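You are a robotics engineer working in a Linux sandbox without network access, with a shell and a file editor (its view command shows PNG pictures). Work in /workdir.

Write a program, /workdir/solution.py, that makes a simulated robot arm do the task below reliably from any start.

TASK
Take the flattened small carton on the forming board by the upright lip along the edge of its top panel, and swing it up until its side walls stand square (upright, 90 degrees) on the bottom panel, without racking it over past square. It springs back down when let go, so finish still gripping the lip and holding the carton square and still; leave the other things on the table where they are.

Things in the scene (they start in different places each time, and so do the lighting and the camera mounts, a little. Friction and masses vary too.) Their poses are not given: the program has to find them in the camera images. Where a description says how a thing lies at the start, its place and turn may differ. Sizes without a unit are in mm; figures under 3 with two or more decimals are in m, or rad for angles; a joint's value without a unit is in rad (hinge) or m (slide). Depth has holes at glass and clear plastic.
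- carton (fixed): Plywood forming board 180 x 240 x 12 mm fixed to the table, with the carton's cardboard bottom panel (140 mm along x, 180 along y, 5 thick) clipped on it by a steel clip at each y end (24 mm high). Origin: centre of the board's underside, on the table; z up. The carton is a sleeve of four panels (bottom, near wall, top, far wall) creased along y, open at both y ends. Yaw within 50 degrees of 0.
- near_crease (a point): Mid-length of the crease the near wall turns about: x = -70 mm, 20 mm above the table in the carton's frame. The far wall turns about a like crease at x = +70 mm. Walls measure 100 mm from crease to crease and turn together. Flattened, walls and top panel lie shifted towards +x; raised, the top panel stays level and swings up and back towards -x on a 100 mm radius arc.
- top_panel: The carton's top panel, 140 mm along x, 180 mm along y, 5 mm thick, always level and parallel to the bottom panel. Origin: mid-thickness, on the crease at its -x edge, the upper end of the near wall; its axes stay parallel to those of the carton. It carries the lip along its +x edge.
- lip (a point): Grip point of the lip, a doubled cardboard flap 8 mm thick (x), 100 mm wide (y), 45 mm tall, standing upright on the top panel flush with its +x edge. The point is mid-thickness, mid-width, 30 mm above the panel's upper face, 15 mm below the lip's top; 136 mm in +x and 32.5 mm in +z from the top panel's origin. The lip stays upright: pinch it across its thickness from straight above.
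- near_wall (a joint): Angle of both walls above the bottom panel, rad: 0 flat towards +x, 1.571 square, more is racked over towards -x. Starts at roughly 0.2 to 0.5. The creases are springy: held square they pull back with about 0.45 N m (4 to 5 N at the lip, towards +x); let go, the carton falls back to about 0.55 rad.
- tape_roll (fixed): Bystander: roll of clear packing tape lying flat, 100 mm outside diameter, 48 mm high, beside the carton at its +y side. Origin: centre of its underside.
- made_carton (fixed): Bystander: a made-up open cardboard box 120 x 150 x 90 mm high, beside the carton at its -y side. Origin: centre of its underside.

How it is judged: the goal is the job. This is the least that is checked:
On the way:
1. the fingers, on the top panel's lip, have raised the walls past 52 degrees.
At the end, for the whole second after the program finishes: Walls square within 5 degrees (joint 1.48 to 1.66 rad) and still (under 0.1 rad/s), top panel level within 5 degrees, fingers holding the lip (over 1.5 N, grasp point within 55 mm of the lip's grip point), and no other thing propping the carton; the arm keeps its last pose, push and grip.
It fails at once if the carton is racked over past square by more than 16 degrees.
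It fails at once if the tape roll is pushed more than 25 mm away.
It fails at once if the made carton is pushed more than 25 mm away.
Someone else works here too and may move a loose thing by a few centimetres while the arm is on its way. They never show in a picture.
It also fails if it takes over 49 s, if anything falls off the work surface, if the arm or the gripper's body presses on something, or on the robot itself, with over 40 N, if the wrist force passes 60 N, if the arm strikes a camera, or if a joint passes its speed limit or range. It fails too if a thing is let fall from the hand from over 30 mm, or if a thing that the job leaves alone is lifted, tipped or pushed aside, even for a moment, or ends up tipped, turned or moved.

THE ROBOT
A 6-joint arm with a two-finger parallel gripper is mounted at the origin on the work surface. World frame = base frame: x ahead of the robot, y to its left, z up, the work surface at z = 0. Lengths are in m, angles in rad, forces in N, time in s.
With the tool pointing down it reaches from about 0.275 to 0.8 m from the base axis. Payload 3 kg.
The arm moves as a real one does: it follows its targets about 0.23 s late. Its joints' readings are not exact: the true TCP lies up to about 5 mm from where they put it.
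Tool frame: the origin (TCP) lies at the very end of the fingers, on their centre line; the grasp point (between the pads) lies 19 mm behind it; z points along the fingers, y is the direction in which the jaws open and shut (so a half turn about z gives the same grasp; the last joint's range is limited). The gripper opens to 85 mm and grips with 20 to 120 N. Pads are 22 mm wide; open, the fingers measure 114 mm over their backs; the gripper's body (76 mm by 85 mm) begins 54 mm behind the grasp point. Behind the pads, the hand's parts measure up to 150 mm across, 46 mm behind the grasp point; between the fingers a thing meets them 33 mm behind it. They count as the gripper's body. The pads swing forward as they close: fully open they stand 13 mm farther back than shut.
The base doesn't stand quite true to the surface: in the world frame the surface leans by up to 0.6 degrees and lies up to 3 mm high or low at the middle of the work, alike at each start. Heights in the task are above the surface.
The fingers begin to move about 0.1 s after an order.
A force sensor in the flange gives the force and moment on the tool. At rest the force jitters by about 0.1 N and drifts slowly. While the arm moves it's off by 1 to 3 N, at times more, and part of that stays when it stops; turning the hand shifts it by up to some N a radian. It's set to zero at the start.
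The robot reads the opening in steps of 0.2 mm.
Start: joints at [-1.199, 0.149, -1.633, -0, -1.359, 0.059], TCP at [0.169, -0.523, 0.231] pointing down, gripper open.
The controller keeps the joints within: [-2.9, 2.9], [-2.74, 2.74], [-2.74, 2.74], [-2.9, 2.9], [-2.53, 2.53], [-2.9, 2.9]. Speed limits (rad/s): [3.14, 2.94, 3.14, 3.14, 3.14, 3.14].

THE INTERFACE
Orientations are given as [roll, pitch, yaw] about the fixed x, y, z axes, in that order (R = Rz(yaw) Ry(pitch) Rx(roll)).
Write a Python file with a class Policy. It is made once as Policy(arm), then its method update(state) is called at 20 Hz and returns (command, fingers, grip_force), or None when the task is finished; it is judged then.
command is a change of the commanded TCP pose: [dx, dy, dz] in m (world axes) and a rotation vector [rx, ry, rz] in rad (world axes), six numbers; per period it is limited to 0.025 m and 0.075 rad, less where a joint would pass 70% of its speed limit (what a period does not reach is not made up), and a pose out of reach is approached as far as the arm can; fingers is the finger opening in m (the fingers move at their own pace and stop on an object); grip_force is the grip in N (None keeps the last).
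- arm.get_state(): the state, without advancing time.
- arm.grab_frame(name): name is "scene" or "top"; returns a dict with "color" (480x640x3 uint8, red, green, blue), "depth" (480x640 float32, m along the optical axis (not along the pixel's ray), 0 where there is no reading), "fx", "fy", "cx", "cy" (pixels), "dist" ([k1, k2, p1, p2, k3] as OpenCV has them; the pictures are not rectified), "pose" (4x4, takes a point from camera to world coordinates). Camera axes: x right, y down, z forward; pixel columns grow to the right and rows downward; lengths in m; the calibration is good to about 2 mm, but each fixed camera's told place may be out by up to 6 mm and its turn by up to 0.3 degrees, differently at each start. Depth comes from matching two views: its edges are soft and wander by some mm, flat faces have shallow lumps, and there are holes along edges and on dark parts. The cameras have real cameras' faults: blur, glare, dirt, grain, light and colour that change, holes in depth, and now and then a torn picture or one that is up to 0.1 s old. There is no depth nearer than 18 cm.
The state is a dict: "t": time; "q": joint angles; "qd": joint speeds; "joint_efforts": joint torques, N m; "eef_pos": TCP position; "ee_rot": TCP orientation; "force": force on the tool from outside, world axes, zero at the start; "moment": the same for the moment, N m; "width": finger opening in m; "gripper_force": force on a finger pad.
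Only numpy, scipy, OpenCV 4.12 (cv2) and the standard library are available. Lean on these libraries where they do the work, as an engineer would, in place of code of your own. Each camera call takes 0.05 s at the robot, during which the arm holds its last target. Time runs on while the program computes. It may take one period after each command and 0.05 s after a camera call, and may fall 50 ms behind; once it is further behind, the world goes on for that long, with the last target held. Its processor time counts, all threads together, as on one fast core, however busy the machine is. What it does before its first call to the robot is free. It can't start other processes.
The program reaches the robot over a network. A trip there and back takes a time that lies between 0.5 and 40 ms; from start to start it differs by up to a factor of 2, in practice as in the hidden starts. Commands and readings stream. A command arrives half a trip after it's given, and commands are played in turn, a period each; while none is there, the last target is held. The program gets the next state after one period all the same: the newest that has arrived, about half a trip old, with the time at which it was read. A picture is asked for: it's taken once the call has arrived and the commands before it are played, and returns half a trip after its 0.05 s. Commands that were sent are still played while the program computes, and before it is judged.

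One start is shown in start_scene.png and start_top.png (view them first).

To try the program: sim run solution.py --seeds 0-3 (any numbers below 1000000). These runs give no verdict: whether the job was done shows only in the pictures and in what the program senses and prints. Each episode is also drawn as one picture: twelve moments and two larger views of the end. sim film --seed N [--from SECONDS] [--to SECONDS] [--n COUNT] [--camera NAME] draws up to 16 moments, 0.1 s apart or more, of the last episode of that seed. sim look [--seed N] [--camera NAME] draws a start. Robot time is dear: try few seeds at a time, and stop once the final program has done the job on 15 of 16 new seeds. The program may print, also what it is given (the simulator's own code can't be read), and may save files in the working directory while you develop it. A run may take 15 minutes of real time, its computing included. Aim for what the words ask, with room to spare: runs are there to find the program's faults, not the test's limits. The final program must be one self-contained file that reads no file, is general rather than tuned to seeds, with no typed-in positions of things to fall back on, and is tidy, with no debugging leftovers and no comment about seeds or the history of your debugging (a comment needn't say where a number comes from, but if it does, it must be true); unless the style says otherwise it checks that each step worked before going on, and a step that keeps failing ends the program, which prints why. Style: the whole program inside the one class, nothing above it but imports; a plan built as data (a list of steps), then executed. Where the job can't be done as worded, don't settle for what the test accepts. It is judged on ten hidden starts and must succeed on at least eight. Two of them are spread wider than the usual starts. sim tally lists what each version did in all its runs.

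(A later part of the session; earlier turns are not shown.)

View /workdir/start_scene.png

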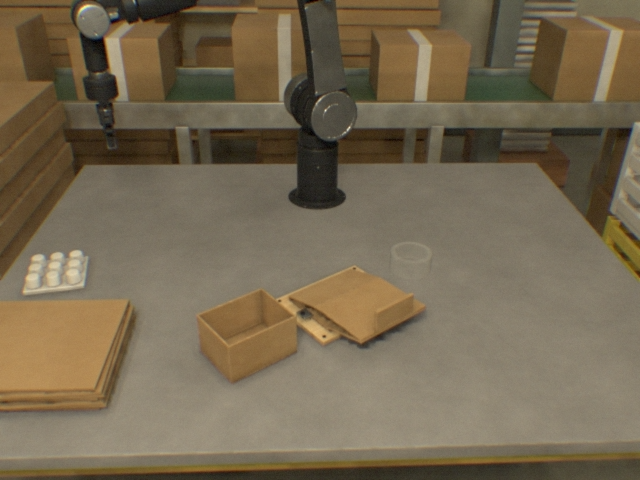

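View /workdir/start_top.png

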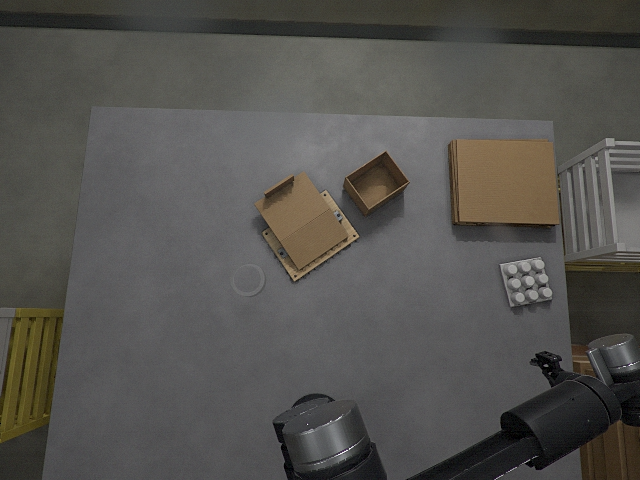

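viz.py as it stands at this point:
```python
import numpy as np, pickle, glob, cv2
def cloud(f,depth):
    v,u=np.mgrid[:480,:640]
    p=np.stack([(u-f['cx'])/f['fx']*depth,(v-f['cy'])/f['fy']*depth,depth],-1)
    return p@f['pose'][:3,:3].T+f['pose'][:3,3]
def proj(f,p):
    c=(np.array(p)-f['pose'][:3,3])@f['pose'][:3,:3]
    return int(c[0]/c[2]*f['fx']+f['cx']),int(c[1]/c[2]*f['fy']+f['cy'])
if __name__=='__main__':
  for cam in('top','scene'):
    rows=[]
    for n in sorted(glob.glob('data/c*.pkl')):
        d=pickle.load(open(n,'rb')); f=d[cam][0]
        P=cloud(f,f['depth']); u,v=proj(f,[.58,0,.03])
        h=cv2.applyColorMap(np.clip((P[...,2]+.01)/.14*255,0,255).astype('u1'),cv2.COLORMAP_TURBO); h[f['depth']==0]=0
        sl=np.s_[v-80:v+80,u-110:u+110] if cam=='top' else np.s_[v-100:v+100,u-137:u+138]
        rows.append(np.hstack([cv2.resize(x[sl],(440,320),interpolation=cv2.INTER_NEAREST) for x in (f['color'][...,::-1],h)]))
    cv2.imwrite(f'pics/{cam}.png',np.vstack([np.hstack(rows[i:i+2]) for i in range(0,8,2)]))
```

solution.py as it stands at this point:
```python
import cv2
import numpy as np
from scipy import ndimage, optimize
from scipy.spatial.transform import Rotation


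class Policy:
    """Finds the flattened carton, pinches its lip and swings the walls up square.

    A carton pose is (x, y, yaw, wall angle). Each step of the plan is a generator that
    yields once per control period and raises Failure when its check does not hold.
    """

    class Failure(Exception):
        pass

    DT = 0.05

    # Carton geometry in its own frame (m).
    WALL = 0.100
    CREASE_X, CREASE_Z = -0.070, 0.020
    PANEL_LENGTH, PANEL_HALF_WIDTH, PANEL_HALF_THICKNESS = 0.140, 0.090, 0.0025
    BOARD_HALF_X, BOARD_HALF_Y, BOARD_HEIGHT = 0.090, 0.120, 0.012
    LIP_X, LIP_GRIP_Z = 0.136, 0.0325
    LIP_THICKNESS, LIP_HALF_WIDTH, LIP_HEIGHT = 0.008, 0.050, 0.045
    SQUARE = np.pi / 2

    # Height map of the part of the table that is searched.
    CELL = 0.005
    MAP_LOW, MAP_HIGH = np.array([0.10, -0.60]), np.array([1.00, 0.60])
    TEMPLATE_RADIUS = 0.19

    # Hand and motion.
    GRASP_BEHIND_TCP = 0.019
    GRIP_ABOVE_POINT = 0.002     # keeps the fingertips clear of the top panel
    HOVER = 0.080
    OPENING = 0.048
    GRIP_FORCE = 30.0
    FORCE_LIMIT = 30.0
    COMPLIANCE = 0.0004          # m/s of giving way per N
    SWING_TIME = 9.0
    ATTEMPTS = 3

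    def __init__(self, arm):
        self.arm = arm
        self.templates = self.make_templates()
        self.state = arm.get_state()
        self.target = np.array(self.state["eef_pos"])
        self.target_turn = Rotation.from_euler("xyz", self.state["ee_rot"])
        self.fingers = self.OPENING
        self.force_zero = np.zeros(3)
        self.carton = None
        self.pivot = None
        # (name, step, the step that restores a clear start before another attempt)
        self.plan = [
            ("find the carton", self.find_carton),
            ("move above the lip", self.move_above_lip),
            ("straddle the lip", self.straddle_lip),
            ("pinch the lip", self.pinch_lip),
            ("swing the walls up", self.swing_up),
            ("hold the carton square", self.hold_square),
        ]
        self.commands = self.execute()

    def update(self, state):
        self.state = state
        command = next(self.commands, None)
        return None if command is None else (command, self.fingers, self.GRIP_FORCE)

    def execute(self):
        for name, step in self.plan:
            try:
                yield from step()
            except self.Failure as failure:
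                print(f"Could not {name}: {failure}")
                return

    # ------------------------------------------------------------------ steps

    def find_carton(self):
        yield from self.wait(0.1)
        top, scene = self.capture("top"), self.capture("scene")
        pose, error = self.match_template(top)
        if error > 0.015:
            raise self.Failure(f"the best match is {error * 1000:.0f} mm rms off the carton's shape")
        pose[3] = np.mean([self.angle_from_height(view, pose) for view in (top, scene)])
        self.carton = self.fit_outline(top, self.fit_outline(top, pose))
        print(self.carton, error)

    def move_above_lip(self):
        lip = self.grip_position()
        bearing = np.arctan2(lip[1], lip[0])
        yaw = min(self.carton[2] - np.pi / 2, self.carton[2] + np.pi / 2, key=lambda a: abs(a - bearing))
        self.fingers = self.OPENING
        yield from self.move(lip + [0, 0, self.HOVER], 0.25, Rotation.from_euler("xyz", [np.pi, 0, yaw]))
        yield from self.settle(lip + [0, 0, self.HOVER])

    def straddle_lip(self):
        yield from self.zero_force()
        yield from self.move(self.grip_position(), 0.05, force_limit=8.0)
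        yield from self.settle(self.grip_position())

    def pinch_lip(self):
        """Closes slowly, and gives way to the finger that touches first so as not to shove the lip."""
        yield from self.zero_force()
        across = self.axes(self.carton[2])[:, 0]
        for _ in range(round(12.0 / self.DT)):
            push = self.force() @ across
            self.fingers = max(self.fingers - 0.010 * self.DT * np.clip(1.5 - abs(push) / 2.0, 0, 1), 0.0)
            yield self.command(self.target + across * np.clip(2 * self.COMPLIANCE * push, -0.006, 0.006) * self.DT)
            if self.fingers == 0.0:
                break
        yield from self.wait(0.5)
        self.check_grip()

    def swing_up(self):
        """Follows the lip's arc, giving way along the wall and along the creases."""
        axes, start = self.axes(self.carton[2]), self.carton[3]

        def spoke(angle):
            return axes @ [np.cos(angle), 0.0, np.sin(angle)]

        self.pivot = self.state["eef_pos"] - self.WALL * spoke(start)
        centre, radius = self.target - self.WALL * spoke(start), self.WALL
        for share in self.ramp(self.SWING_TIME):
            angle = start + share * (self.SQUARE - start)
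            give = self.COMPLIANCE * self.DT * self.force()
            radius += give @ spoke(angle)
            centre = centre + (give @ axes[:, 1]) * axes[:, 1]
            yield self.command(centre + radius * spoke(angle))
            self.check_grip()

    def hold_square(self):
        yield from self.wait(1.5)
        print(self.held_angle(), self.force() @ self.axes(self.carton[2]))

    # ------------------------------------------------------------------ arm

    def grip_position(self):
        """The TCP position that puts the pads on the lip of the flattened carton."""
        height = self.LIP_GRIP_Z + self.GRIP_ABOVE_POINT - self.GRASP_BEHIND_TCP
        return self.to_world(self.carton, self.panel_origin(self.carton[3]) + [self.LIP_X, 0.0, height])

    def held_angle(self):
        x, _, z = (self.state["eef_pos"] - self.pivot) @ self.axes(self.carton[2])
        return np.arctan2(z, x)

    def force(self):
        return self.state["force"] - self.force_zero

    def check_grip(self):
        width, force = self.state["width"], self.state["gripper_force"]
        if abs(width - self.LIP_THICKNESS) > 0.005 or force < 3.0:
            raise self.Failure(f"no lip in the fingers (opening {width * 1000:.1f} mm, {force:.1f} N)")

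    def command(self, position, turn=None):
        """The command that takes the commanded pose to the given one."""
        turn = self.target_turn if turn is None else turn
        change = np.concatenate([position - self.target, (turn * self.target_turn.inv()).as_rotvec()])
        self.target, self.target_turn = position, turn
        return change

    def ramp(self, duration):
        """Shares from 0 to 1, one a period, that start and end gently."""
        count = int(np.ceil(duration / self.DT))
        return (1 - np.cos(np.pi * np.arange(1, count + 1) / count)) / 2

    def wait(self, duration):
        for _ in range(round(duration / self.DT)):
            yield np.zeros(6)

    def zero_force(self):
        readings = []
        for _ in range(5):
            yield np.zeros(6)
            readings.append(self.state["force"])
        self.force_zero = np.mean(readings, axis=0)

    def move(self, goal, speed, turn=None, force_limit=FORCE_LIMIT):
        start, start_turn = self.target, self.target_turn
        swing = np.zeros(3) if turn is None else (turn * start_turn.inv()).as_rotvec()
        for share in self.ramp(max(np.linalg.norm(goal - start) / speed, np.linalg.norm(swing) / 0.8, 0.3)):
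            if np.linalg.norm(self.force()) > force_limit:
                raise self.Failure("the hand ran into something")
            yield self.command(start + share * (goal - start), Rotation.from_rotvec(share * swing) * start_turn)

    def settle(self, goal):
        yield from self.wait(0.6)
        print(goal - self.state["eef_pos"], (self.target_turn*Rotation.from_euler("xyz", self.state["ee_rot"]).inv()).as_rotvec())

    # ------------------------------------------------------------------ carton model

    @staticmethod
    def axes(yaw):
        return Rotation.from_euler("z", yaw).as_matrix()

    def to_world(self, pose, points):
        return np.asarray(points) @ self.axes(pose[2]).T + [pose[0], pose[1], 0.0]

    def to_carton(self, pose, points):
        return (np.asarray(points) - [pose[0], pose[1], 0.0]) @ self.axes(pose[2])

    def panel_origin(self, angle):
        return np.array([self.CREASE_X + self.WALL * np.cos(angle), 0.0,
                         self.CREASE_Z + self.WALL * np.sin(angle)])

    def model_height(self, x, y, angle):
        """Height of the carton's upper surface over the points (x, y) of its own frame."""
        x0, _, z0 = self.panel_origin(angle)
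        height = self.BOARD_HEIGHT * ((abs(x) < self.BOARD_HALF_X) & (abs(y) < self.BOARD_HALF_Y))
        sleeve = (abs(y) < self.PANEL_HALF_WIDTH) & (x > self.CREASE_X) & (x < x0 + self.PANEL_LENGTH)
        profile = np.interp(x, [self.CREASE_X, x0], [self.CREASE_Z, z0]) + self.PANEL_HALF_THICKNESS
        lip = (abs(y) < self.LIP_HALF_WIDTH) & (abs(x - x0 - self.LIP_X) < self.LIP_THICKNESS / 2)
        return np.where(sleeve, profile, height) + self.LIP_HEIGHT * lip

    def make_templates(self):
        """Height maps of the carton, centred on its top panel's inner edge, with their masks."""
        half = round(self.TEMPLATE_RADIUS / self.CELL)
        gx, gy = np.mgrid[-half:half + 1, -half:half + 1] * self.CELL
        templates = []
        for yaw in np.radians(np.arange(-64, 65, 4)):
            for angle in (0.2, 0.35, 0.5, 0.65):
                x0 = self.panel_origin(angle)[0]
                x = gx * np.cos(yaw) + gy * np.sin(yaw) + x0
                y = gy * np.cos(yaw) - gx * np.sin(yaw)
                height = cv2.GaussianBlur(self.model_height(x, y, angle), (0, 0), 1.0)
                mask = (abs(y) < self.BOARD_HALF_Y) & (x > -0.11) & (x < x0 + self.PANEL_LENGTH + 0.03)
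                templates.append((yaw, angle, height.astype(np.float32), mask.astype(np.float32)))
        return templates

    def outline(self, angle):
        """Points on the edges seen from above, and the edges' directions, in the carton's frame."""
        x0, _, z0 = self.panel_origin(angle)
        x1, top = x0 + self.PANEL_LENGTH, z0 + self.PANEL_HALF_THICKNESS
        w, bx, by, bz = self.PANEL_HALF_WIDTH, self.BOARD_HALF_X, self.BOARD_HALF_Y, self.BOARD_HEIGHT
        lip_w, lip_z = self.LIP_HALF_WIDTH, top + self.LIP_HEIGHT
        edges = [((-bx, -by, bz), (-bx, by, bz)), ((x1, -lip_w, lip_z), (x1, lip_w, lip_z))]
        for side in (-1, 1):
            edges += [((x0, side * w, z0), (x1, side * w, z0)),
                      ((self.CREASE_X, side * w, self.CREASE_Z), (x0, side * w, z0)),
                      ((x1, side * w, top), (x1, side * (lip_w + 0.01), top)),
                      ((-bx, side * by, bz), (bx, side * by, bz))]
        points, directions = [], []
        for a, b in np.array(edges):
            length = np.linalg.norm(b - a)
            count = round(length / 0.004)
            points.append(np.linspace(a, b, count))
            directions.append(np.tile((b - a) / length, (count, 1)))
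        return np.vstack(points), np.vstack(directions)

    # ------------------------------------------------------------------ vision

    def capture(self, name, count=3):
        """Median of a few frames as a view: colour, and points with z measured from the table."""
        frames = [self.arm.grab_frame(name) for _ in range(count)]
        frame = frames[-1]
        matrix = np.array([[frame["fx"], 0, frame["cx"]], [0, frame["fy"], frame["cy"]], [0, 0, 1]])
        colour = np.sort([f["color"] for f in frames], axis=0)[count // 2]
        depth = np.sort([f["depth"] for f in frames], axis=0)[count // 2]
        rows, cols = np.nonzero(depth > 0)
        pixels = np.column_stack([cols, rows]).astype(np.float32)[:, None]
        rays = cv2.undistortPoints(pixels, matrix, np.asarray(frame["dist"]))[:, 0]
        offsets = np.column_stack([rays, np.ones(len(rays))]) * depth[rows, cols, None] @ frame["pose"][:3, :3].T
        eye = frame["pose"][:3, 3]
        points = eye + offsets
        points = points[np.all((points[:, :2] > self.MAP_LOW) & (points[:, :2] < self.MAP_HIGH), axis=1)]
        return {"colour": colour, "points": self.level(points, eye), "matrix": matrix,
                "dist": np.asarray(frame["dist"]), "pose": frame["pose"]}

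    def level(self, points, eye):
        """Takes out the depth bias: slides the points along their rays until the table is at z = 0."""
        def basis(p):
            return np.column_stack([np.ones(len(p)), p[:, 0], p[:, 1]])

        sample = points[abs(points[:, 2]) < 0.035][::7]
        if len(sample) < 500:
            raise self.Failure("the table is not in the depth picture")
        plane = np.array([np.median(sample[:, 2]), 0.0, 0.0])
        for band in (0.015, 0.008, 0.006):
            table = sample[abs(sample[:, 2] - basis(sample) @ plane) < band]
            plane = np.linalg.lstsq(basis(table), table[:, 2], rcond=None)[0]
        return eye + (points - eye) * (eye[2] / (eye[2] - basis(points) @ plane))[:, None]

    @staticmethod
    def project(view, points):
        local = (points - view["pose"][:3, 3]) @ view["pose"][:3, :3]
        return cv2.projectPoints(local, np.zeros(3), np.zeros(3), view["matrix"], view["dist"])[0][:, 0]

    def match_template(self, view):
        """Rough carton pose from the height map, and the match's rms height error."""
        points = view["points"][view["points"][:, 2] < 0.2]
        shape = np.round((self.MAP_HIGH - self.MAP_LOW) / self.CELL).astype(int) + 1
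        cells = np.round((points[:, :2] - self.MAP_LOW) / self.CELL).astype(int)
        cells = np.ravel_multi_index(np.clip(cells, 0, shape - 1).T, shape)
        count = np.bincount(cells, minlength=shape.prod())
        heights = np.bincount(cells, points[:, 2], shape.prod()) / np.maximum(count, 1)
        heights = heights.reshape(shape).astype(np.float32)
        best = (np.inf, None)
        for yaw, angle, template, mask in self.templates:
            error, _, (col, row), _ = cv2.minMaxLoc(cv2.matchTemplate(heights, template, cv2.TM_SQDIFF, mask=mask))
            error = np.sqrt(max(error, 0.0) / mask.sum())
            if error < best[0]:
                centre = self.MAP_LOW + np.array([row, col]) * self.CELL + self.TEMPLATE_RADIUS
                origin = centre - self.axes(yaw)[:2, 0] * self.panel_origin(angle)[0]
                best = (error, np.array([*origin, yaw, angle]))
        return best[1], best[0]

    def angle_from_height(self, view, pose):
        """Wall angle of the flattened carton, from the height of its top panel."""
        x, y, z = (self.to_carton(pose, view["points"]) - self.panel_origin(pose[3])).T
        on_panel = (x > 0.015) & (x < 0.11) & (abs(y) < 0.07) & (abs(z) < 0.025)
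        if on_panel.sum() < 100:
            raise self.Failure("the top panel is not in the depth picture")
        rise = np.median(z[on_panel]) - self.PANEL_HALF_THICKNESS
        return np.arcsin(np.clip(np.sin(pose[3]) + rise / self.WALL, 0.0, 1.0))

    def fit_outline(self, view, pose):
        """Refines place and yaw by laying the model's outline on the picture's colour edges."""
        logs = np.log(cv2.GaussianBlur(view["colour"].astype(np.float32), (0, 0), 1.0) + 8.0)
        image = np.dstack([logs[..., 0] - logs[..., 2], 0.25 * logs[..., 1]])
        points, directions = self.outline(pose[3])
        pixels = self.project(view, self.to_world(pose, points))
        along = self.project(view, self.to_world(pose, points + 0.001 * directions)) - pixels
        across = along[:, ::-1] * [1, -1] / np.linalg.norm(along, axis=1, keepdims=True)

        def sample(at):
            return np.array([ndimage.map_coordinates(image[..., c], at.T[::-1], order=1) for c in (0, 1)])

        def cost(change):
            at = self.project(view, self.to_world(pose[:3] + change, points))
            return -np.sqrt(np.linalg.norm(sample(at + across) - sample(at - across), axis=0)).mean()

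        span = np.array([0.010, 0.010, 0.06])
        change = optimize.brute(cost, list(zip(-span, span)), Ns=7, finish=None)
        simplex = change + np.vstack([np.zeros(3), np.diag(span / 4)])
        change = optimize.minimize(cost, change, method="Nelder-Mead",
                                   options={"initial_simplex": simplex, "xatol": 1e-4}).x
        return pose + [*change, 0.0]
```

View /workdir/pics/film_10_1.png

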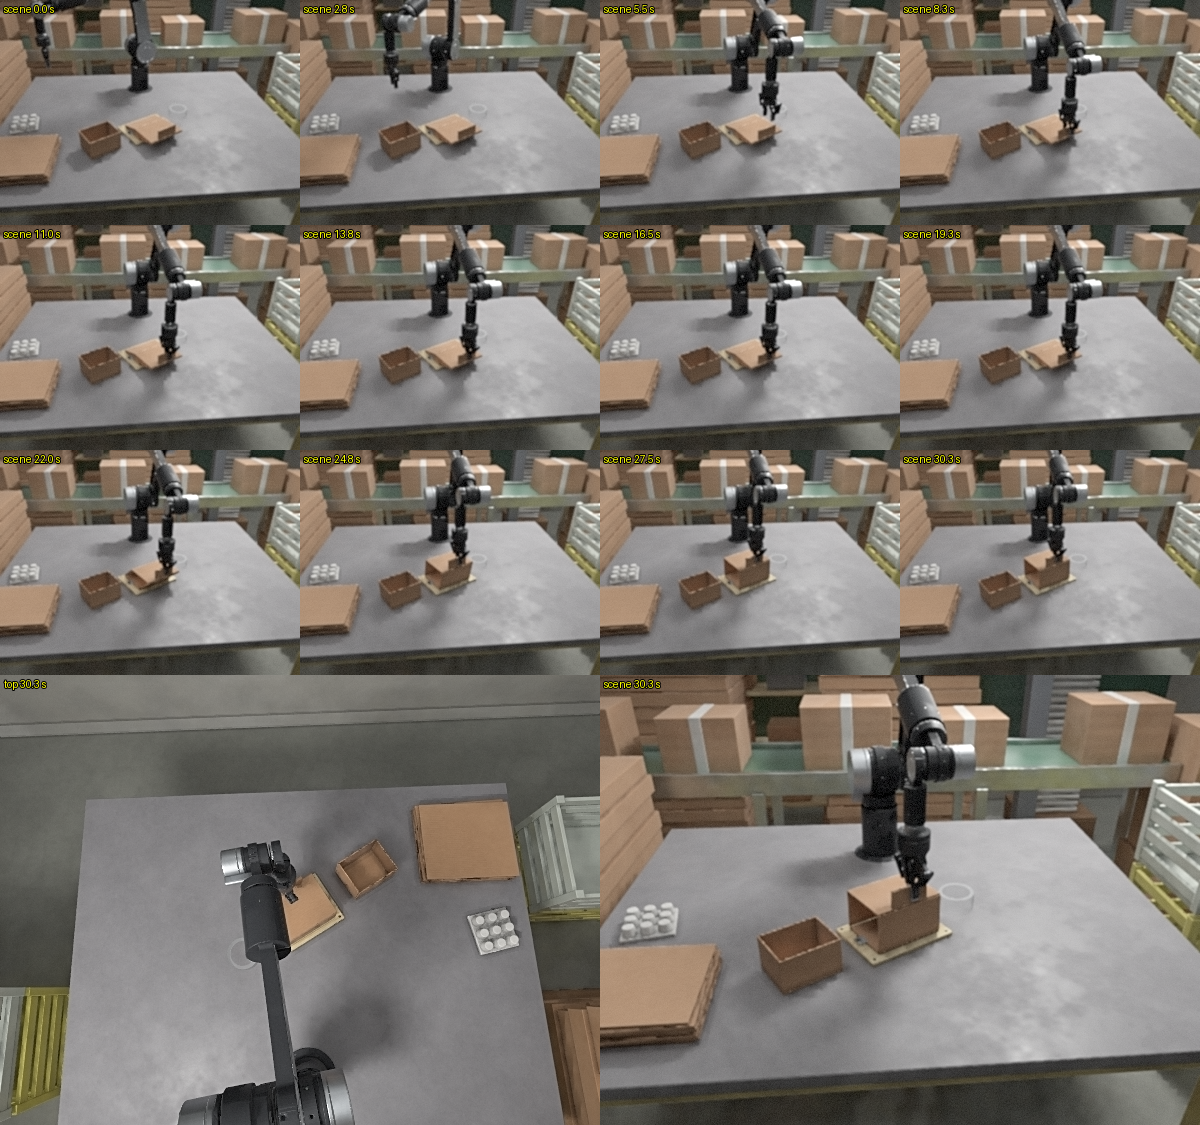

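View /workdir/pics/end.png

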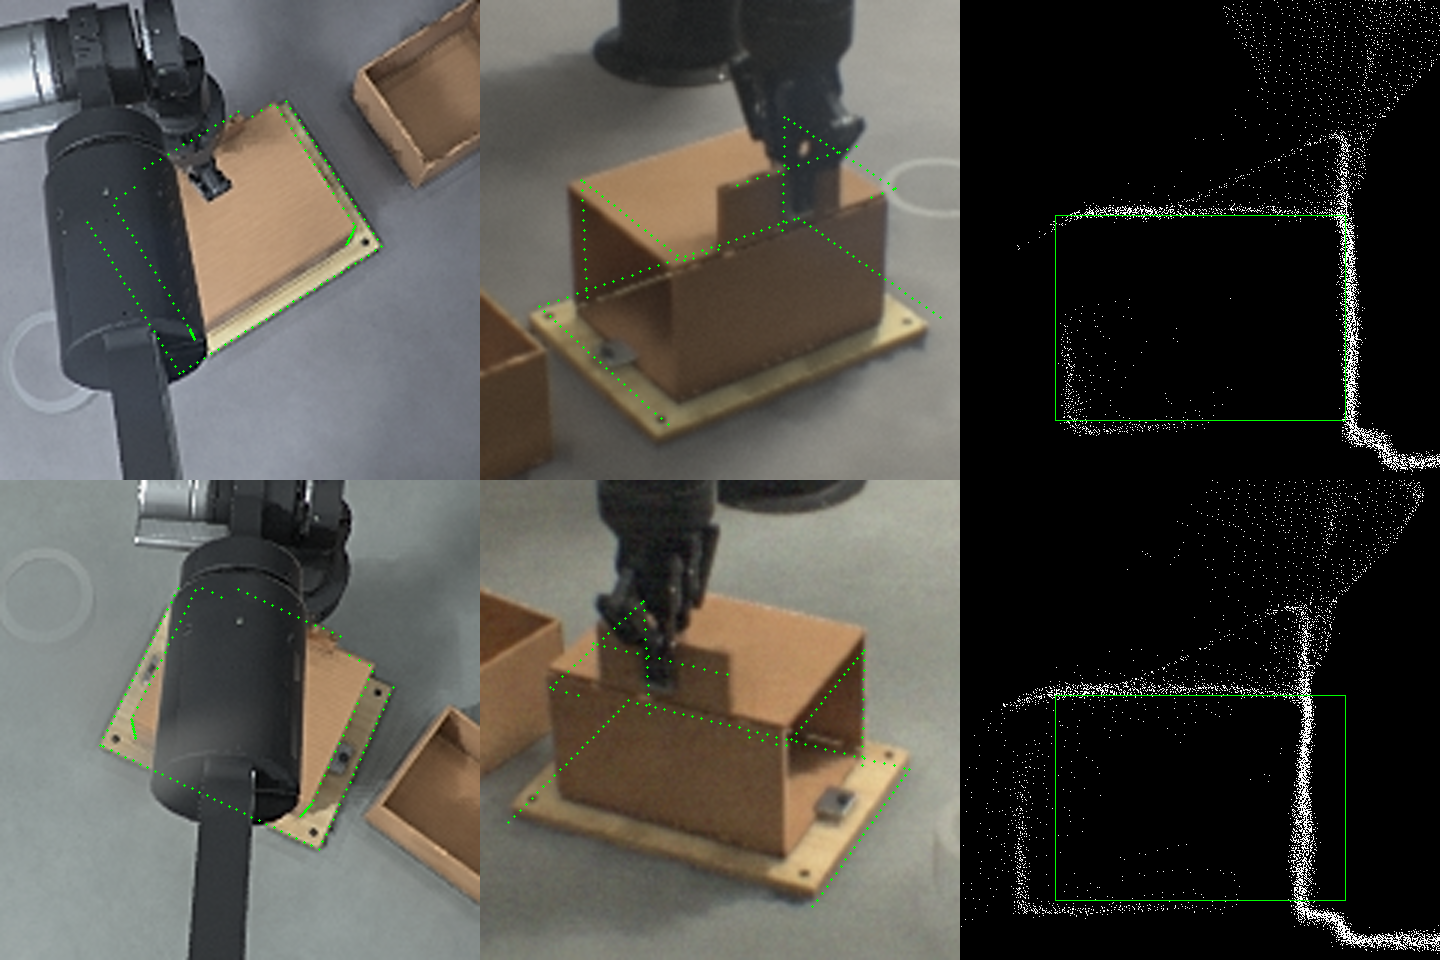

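```bash
cd /workdir; python3 - <<'E'
s=open('solution.py').read()
a=s.index('    # Hand and motion.'); b=s.index('    # ------------------------------------------------------------------ carton model')
s=s[:a]+'''    # Hand and motion.
    GRASP_BEHIND_TCP = 0.019
    GRIP_ABOVE_POINT = 0.002     # keeps the fingertips clear of the top panel
    HOVER = np.array([0.0, 0.0, 0.080])
    OPENING = 0.056
    CLOSING_SPEED = 0.012
    GRIP_FORCE = 30.0
    TOUCH_FORCE = 2.5
    FORCE_LIMIT = 35.0
    COMPLIANCE = 0.0003          # m/s of giving way per N
    FORCE_DEADBAND = 2.0
    SWING_TIME = 7.0
    ATTEMPTS = 3
    LATEST_RESTART = 25.0        # s; a later attempt would not finish in time

    def __init__(self, arm):
        self.arm = arm
        self.templates = self.make_templates()
        self.state = arm.get_state()
        self.target, self.target_turn = self.measured_pose()
        self.lookout = self.measured_pose()
        self.fingers = self.OPENING
        self.force_zero = np.zeros(3)
        self.carton = None
        self.pivot = None        # centre of the arc that the TCP follows
        self.track = []          # commanded positions of the swing so far
        # What the step does, the step, and the recovery that allows a fresh start if it fails.
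        self.plan = [
            ("find the carton", self.find_carton, self.pause),
            ("move above the lip", self.move_above_lip, self.return_to_lookout),
            ("straddle the lip", self.straddle_lip, self.withdraw),
            ("centre the hand on the lip", self.centre_on_lip, self.withdraw),
            ("pinch the lip", self.pinch_lip, self.withdraw),
            ("swing the walls up", self.swing_up, self.lower_and_withdraw),
            ("square the walls", self.square_walls, None),
            ("come to rest", self.come_to_rest, None),
            ("confirm that the carton is square", self.confirm_square, None),
        ]
        self.commands = self.execute()

    def update(self, state):
        self.state = state
        command = next(self.commands, None)
        return None if command is None else (command, self.fingers, self.GRIP_FORCE)

    def execute(self):
        for attempt in range(1, self.ATTEMPTS + 1):
            try:
                for name, step, recovery in self.plan:
                    yield from step()
                return
            except self.Failure as failure:
                print(f"Attempt {attempt}: could not {name}: {failure}.")
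            if recovery is None:
                break
            try:
                yield from recovery()
            except self.Failure as failure:
                print(f"Could not recover: {failure}.")
                break
            if self.state["t"] > self.LATEST_RESTART:
                print("No time is left for another attempt.")
                break
        print("Stopping.")

    # ------------------------------------------------------------------ steps

    def find_carton(self):
        yield from self.wait(0.1)
        top, scene = self.capture("top"), self.capture("scene")
        pose, error = self.match_template(top)
        if error > 0.014:
            raise self.Failure(f"the best match is {error * 1000:.0f} mm rms off the carton's shape")
        angles = [self.angle_from_height(view, pose) for view in (top, scene)]
        if np.ptp(angles) > 0.15:
            raise self.Failure("the cameras disagree on the height of the top panel")
        pose[3] = np.mean(angles)
        self.carton = self.fit_outline(top, self.fit_outline(top, pose))
        yield from self.wait(0.1)

    def move_above_lip(self):
        lip = self.grip_position()
        # Of the two equal grasps, take the one that leaves the last joint nearer mid-range.
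        bearing = np.arctan2(lip[1], lip[0])
        yaw = min(self.carton[2] - np.pi / 2, self.carton[2] + np.pi / 2, key=lambda a: abs(a - bearing))
        yield from self.move(lip + self.HOVER, 0.25, Rotation.from_euler("xyz", [np.pi, 0, yaw]))
        yield from self.check_arrival()

    def straddle_lip(self):
        yield from self.zero_force()
        yield from self.move(self.grip_position(), 0.04, force_limit=8.0)
        yield from self.check_arrival()

    def centre_on_lip(self):
        """Closes until a finger touches the lip; the opening then tells how far off centre it is."""
        yield from self.zero_force()
        across = self.axes(self.carton[2])[:, 0]
        while abs(self.force() @ across) < self.TOUCH_FORCE:
            if self.fingers < self.LIP_THICKNESS:
                return
            self.fingers -= self.CLOSING_SPEED * self.DT
            yield np.zeros(6)
        side = np.sign(self.force() @ across)
        yield from self.wait(0.2)
        offset = max(self.state["width"] - self.LIP_THICKNESS, 0.0) / 2
        yield from self.move(self.target + side * offset * across, 0.02)
        yield from self.check_arrival()

    def pinch_lip(self):
        while self.fingers > 0.0:
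            self.fingers = max(self.fingers - self.CLOSING_SPEED * self.DT, 0.0)
            yield np.zeros(6)
            self.check_force(self.FORCE_LIMIT)
        yield from self.wait(0.3)
        self.check_grip()

    def swing_up(self):
        """Follows the lip's arc, giving way to forces along the walls and along the creases."""
        axes, start = self.axes(self.carton[2]), self.carton[3]

        def spoke(angle):
            return axes @ [np.cos(angle), 0.0, np.sin(angle)]

        self.pivot = self.state["eef_pos"] - self.WALL * spoke(start)
        servo_error = self.target - self.state["eef_pos"]
        given = np.zeros(2)
        self.track = [self.target]
        for share in self.ramp(self.SWING_TIME):
            angle = start + share * (self.SQUARE - start)
            directions = np.array([spoke(angle), axes[:, 1]])
            load = directions @ self.force()
            given += self.COMPLIANCE * self.DT * (load - np.clip(load, -self.FORCE_DEADBAND, self.FORCE_DEADBAND))
            self.track.append(self.pivot + self.WALL * spoke(angle) + given @ directions + (1 - share) * servo_error)
            yield self.command(self.track[-1])
            self.check_force(self.FORCE_LIMIT)
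            self.check_grip()
        yield from self.check_arrival()

    def square_walls(self):
        for _ in range(self.ATTEMPTS):
            excess = self.held_angle() - self.SQUARE
            if abs(excess) < np.radians(1.0):
                return
            yield from self.move(self.target + self.WALL * excess * self.axes(self.carton[2])[:, 0], 0.01)
            yield from self.check_arrival()
        if abs(self.held_angle() - self.SQUARE) > np.radians(3.0):
            raise self.Failure(f"they stay at {np.degrees(self.held_angle()):.1f} degrees")

    def come_to_rest(self):
        """Commands the pose the arm has stopped in, so that no servo error is left to make it creep."""
        position, turn = self.measured_pose()
        yield from self.move(position, 0.005, turn)
        for _ in range(self.ATTEMPTS):
            angles = []
            for _ in range(round(1.0 / self.DT)):
                yield np.zeros(6)
                angles.append(self.held_angle())
            if np.ptp(angles) < 0.004:
                return
        raise self.Failure("the hand keeps moving")

    def confirm_square(self):
        seen = self.far_wall_angle(self.capture("scene"))
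        yield from self.wait(0.2)
        self.check_grip()
        angles = (f"walls at {np.degrees(self.held_angle()):.1f} degrees by the arm, "
                  f"{np.degrees(seen):.1f} by the camera")
        if max(abs(seen - self.SQUARE), abs(self.held_angle() - self.SQUARE)) > np.radians(5.0):
            raise self.Failure(angles)
        print(f"Holding the carton square: {angles}.")

    # ------------------------------------------------------------------ recoveries

    def pause(self):
        yield from self.wait(0.5)

    def return_to_lookout(self):
        yield from self.move(self.lookout[0], 0.3, self.lookout[1])
        yield from self.check_arrival()

    def withdraw(self):
        self.fingers = self.OPENING
        yield from self.wait(0.6)
        yield from self.move(self.grip_position() + self.HOVER, 0.08, force_limit=np.inf)
        yield from self.return_to_lookout()

    def lower_and_withdraw(self):
        """Lets the walls down the way they came if the lip is still held, else lifts clear of it."""
        if self.holds_lip():
            for position in self.track[::-2]:
                yield self.command(position)
            yield from self.wait(0.3)
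        else:
            self.fingers = self.OPENING
            yield from self.move(self.target + self.HOVER, 0.08)
        yield from self.withdraw()

    # ------------------------------------------------------------------ arm

    def measured_pose(self):
        return np.array(self.state["eef_pos"]), Rotation.from_euler("xyz", self.state["ee_rot"])

    def grip_position(self):
        """The TCP position that puts the pads on the lip of the flattened carton."""
        height = self.LIP_GRIP_Z + self.GRIP_ABOVE_POINT - self.GRASP_BEHIND_TCP
        return self.to_world(self.carton, self.panel_origin(self.carton[3]) + [self.LIP_X, 0.0, height])

    def held_angle(self):
        x, _, z = (self.state["eef_pos"] - self.pivot) @ self.axes(self.carton[2])
        return np.arctan2(z, x)

    def force(self):
        return self.state["force"] - self.force_zero

    def holds_lip(self):
        return abs(self.state["width"] - self.LIP_THICKNESS) < 0.004 and self.state["gripper_force"] > 5.0

    def check_grip(self):
        if not self.holds_lip():
            raise self.Failure(f"no lip between the fingers (opening {self.state['width'] * 1000:.1f} mm)")

    def check_force(self, limit):
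        force = np.linalg.norm(self.force())
        if force > limit:
            raise self.Failure(f"the hand met a force of {force:.0f} N")

    def check_arrival(self):
        yield from self.wait(0.5)
        miss = np.linalg.norm(self.target - self.state["eef_pos"])
        if miss > 0.008:
            raise self.Failure(f"the hand stopped {miss * 1000:.0f} mm from its target")

    def command(self, position, turn=None):
        """The command that takes the commanded pose to the given one."""
        turn = self.target_turn if turn is None else turn
        change = np.concatenate([position - self.target, (turn * self.target_turn.inv()).as_rotvec()])
        self.target, self.target_turn = position, turn
        return change

    def ramp(self, duration):
        """Shares from 0 to 1, one a period, that start and end gently."""
        count = int(np.ceil(duration / self.DT))
        return (1 - np.cos(np.pi * np.arange(1, count + 1) / count)) / 2

    def wait(self, duration):
        for _ in range(round(duration / self.DT)):
            yield np.zeros(6)

    def zero_force(self):
        readings = []
        for _ in range(5):
            yield np.zeros(6)
            readings.append(self.state["force"])
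        self.force_zero = np.mean(readings, axis=0)

    def move(self, goal, speed, turn=None, force_limit=FORCE_LIMIT):
        """Moves in a straight line at the given mean speed."""
        start, start_turn = self.target, self.target_turn
        swing = np.zeros(3) if turn is None else (turn * start_turn.inv()).as_rotvec()
        for share in self.ramp(max(np.linalg.norm(goal - start) / speed, np.linalg.norm(swing) / 0.8, 0.3)):
            self.check_force(force_limit)
            yield self.command(start + share * (goal - start), Rotation.from_rotvec(share * swing) * start_turn)

'''+s[b:]
s=s.replace('''    def fit_outline(''','''    def far_wall_angle(self, view):
        """Wall angle of the raised carton, from a plane through the far wall's depth points."""
        x, y, z = self.to_carton(self.carton, view["points"]).T
        on_wall = (abs(x + self.CREASE_X) < 0.04) & (abs(y) < 0.06) & (z > 0.03) & (z < 0.11)
        if on_wall.sum() < 100:
            raise self.Failure("the far wall is not in the depth picture")
        basis = np.column_stack([np.ones(len(x)), y, z])[on_wall]
        plane = optimize.least_squares(lambda p: basis @ p - x[on_wall], np.zeros(3),
                                       loss="soft_l1", f_scale=0.002).x
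        return self.SQUARE - np.arctan(plane[2])

    def fit_outline(''')
s=s.replace("span = np.array([0.010, 0.010, 0.06])","span = np.array([0.012, 0.012, 0.06])").replace("Ns=7","Ns=9")
open('solution.py','w').write(s)
w=open('wrap.txt').read()
w=w.replace("        r=super().update(st)\n","""        r=super().update(st)
        if r is None:
            s.tend=getattr(s,'tend',st['t'])
            if st['t']<s.tend+2.5: r=(np.zeros(6),s.fingers,None)
""").replace("pivot=s.pivot","pivot=s.pivot,tend=s.tend")
open('wrap.txt','w').write(w)
E
cat > rob.py <<'E'
import numpy as np,pickle,glob
from solution import Policy
np.set_printoptions(precision=4,suppress=True)
class A:
    def grab_frame(s,n): s.i+=1; return s.d[n][s.i%5]
    def get_state(s): return dict(eef_pos=[0,0,0],ee_rot=[0,0,0])
a=A(); a.i=0; p=Policy(a); rng=np.random.default_rng(0)
for n in sorted(glob.glob('data/c*.pkl')):
    a.d=pickle.load(open(n,'rb')); list(p.find_carton()); k=p.carton; T=p.capture('top')
    e=[abs(p.fit_outline(T,p.fit_outline(T,k+rng.uniform(-1,1,4)*[.014,.012,.1,.03]))-k) for _ in range(8)]
    L=p.to_carton(k,T['points']); T['points'][(abs(L[:,1])<.13)&(abs(L[:,0]-.04)<.16),2]=0
    print(k,np.max(e,0),'false match',p.match_template(T)[1])
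E
cat > summ.py <<'E'
import sys,pickle,numpy as np
from scipy.optimize import least_squares
from solution import Policy
np.set_printoptions(precision=1,suppress=True,linewidth=200)
for n in sys.argv[1:]:
    d=pickle.load(open(n,'rb')); k=d['carton']; R=Policy.axes(k[2]); L=d['log']
    t=np.array([l['t'] for l in L]); P=np.array([l['eef_pos']-d['pivot'] for l in L])@R; g=np.array([l['gripper_force'] for l in L]); F=np.array([l['f'] for l in L])@R
    m=g>20; Q=P[m][:,[0,2]]
    r=least_squares(lambda c:np.linalg.norm(Q-c,axis=1)-.1,[0,0]); e=Q[-1]-r.x
    h=t>d['tend']; i0=np.argmax((t>5)&(P[:,2]<P[m][0,2]+.002))
    print(n[-10:],'pose %.3f %.3f %.0f %.2f'%(k[0],k[1],np.degrees(k[2]),k[3]),'t %.1f'%d['tend'],'circle %.1f rms %.2f'%(np.degrees(np.arctan2(e[1],e[0])),1e3*r.fun.std()),'shift %.1f'%(1e3*(P[m][0,0]-P[i0,0])),'Fmax',abs(F).max(0),'Fend',F[-1],'g %.0f'%g[h].min(),'hold rate %.3f range %.2f'%(abs(np.diff(P[h,0])/.005).max(),np.ptp(P[h,0])*1e3))
E
python3 rob.py; mkdir old; mv data/r* old; cat solution.py wrap.txt > dbg.py; sim run dbg.py --seeds 2-5; python3 summ.py data/r*
```

```text
[ 0.535  -0.0951 -0.33    0.3456] [0.     0.0001 0.0002 0.0298] false match 0.025359185
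[ 0.5331 -0.0694 -0.4719  0.4823] [0.0001 0.0001 0.0004 0.0269] false match 0.025145229
[0.4967 0.0177 0.517  0.3122] [0.0001 0.0001 0.0006 0.0281] false match 0.024248248
[ 0.5086  0.0833 -0.307   0.3412] [0.     0.0002 0.0008 0.0283] false match 0.025200343
[ 0.4741  0.1193 -0.1463  0.3596] [0.0001 0.0001 0.0009 0.0264] false match 0.024949195
[ 0.5679 -0.0443 -0.5165  0.3418] [0.0001 0.     0.0005 0.0297] false match 0.024694456
[ 0.5273 -0.0717 -0.3444  0.2389] [0.0001 0.     0.0004 0.0258] false match 0.025521964
[ 0.5079  0.1923 -0.0161  0.3026] [0.     0.0001 0.001  0.0293] false match 0.025157955
seed 2: ran (27.65 s, 0.8 s of it while the program computed)
  peaks (forces smoothed over 0.04 s; joint_speed as a share of its limit): {'wrist_N': 8.82, 'joint_speed': 0.24}
  printed:
    Holding the carton square: walls at 90.7 degrees by the arm, 86.3 by the camera.
    data/r1799214127143.pkl
seed 3: ran (27.59 s, 0.72 s of it while the program computed)
  peaks (forces smoothed over 0.04 s; joint_speed as a share of its limit): {'wrist_N': 15.33, 'joint_speed': 0.22}
  printed:
    Holding the carton square: walls at 89.7 degrees by the arm, 88.7 by the camera.
    data/r1799214126527.pkl
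seed 4: ran (29.37 s, 0.78 s of it while the program computed)
  peaks (forces smoothed over 0.04 s; joint_speed as a share of its limit): {'wrist_N': 14.54, 'joint_speed': 0.25}
  printed:
    Holding the carton square: walls at 90.2 degrees by the arm, 87.9 by the camera.
    data/r1799214127862.pkl
seed 5: ran (27.53 s, 0.79 s of it while the program computed)
  peaks (forces smoothed over 0.04 s; joint_speed as a share of its limit): {'wrist_N': 20.52, 'joint_speed': 0.21}
  printed:
    Holding the carton square: walls at 89.2 degrees by the arm, 88.3 by the camera.
    data/r1799214125977.pkl
seed 2 drawn, picture: /workdir/pics/film_14_2.png
seed 3 drawn, picture: /workdir/pics/film_14_3.png
seed 4 drawn, picture: /workdir/pics/film_14_4.png
seed 5 drawn, picture: /workdir/pics/film_14_5.png
4 run
125977.pkl pose 0.568 -0.044 -30 0.34 t 23.3 circle 89.0 rms 0.10 shift 3.7 Fmax [19.1  9.7 14.4] Fend [  5.2  -5.1 -12.8] g 29 hold rate 0.005 range 0.02
126527.pkl pose 0.535 -0.095 -19 0.35 t 23.3 circle 89.4 rms 0.09 shift 1.0 Fmax [15.1  4.8 10.5] Fend [ 5.1 -1.3 -5.4] g 29 hold rate 0.004 range 0.05
127143.pkl pose 0.508 0.083 -18 0.35 t 23.4 circle 90.2 rms 0.06 shift -2.7 Fmax [7.  4.8 7.5] Fend [ 5.5  2.1 -6.9] g 30 hold rate 0.004 range 0.02
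127862.pkl pose 0.474 0.119 -8 0.36 t 25.1 circle 89.3 rms 0.05 shift 8.0 Fmax [11.  13.6  5.8] Fend [4.7 1.8 2.2] g 31 hold rate 0.004 range 0.03
```

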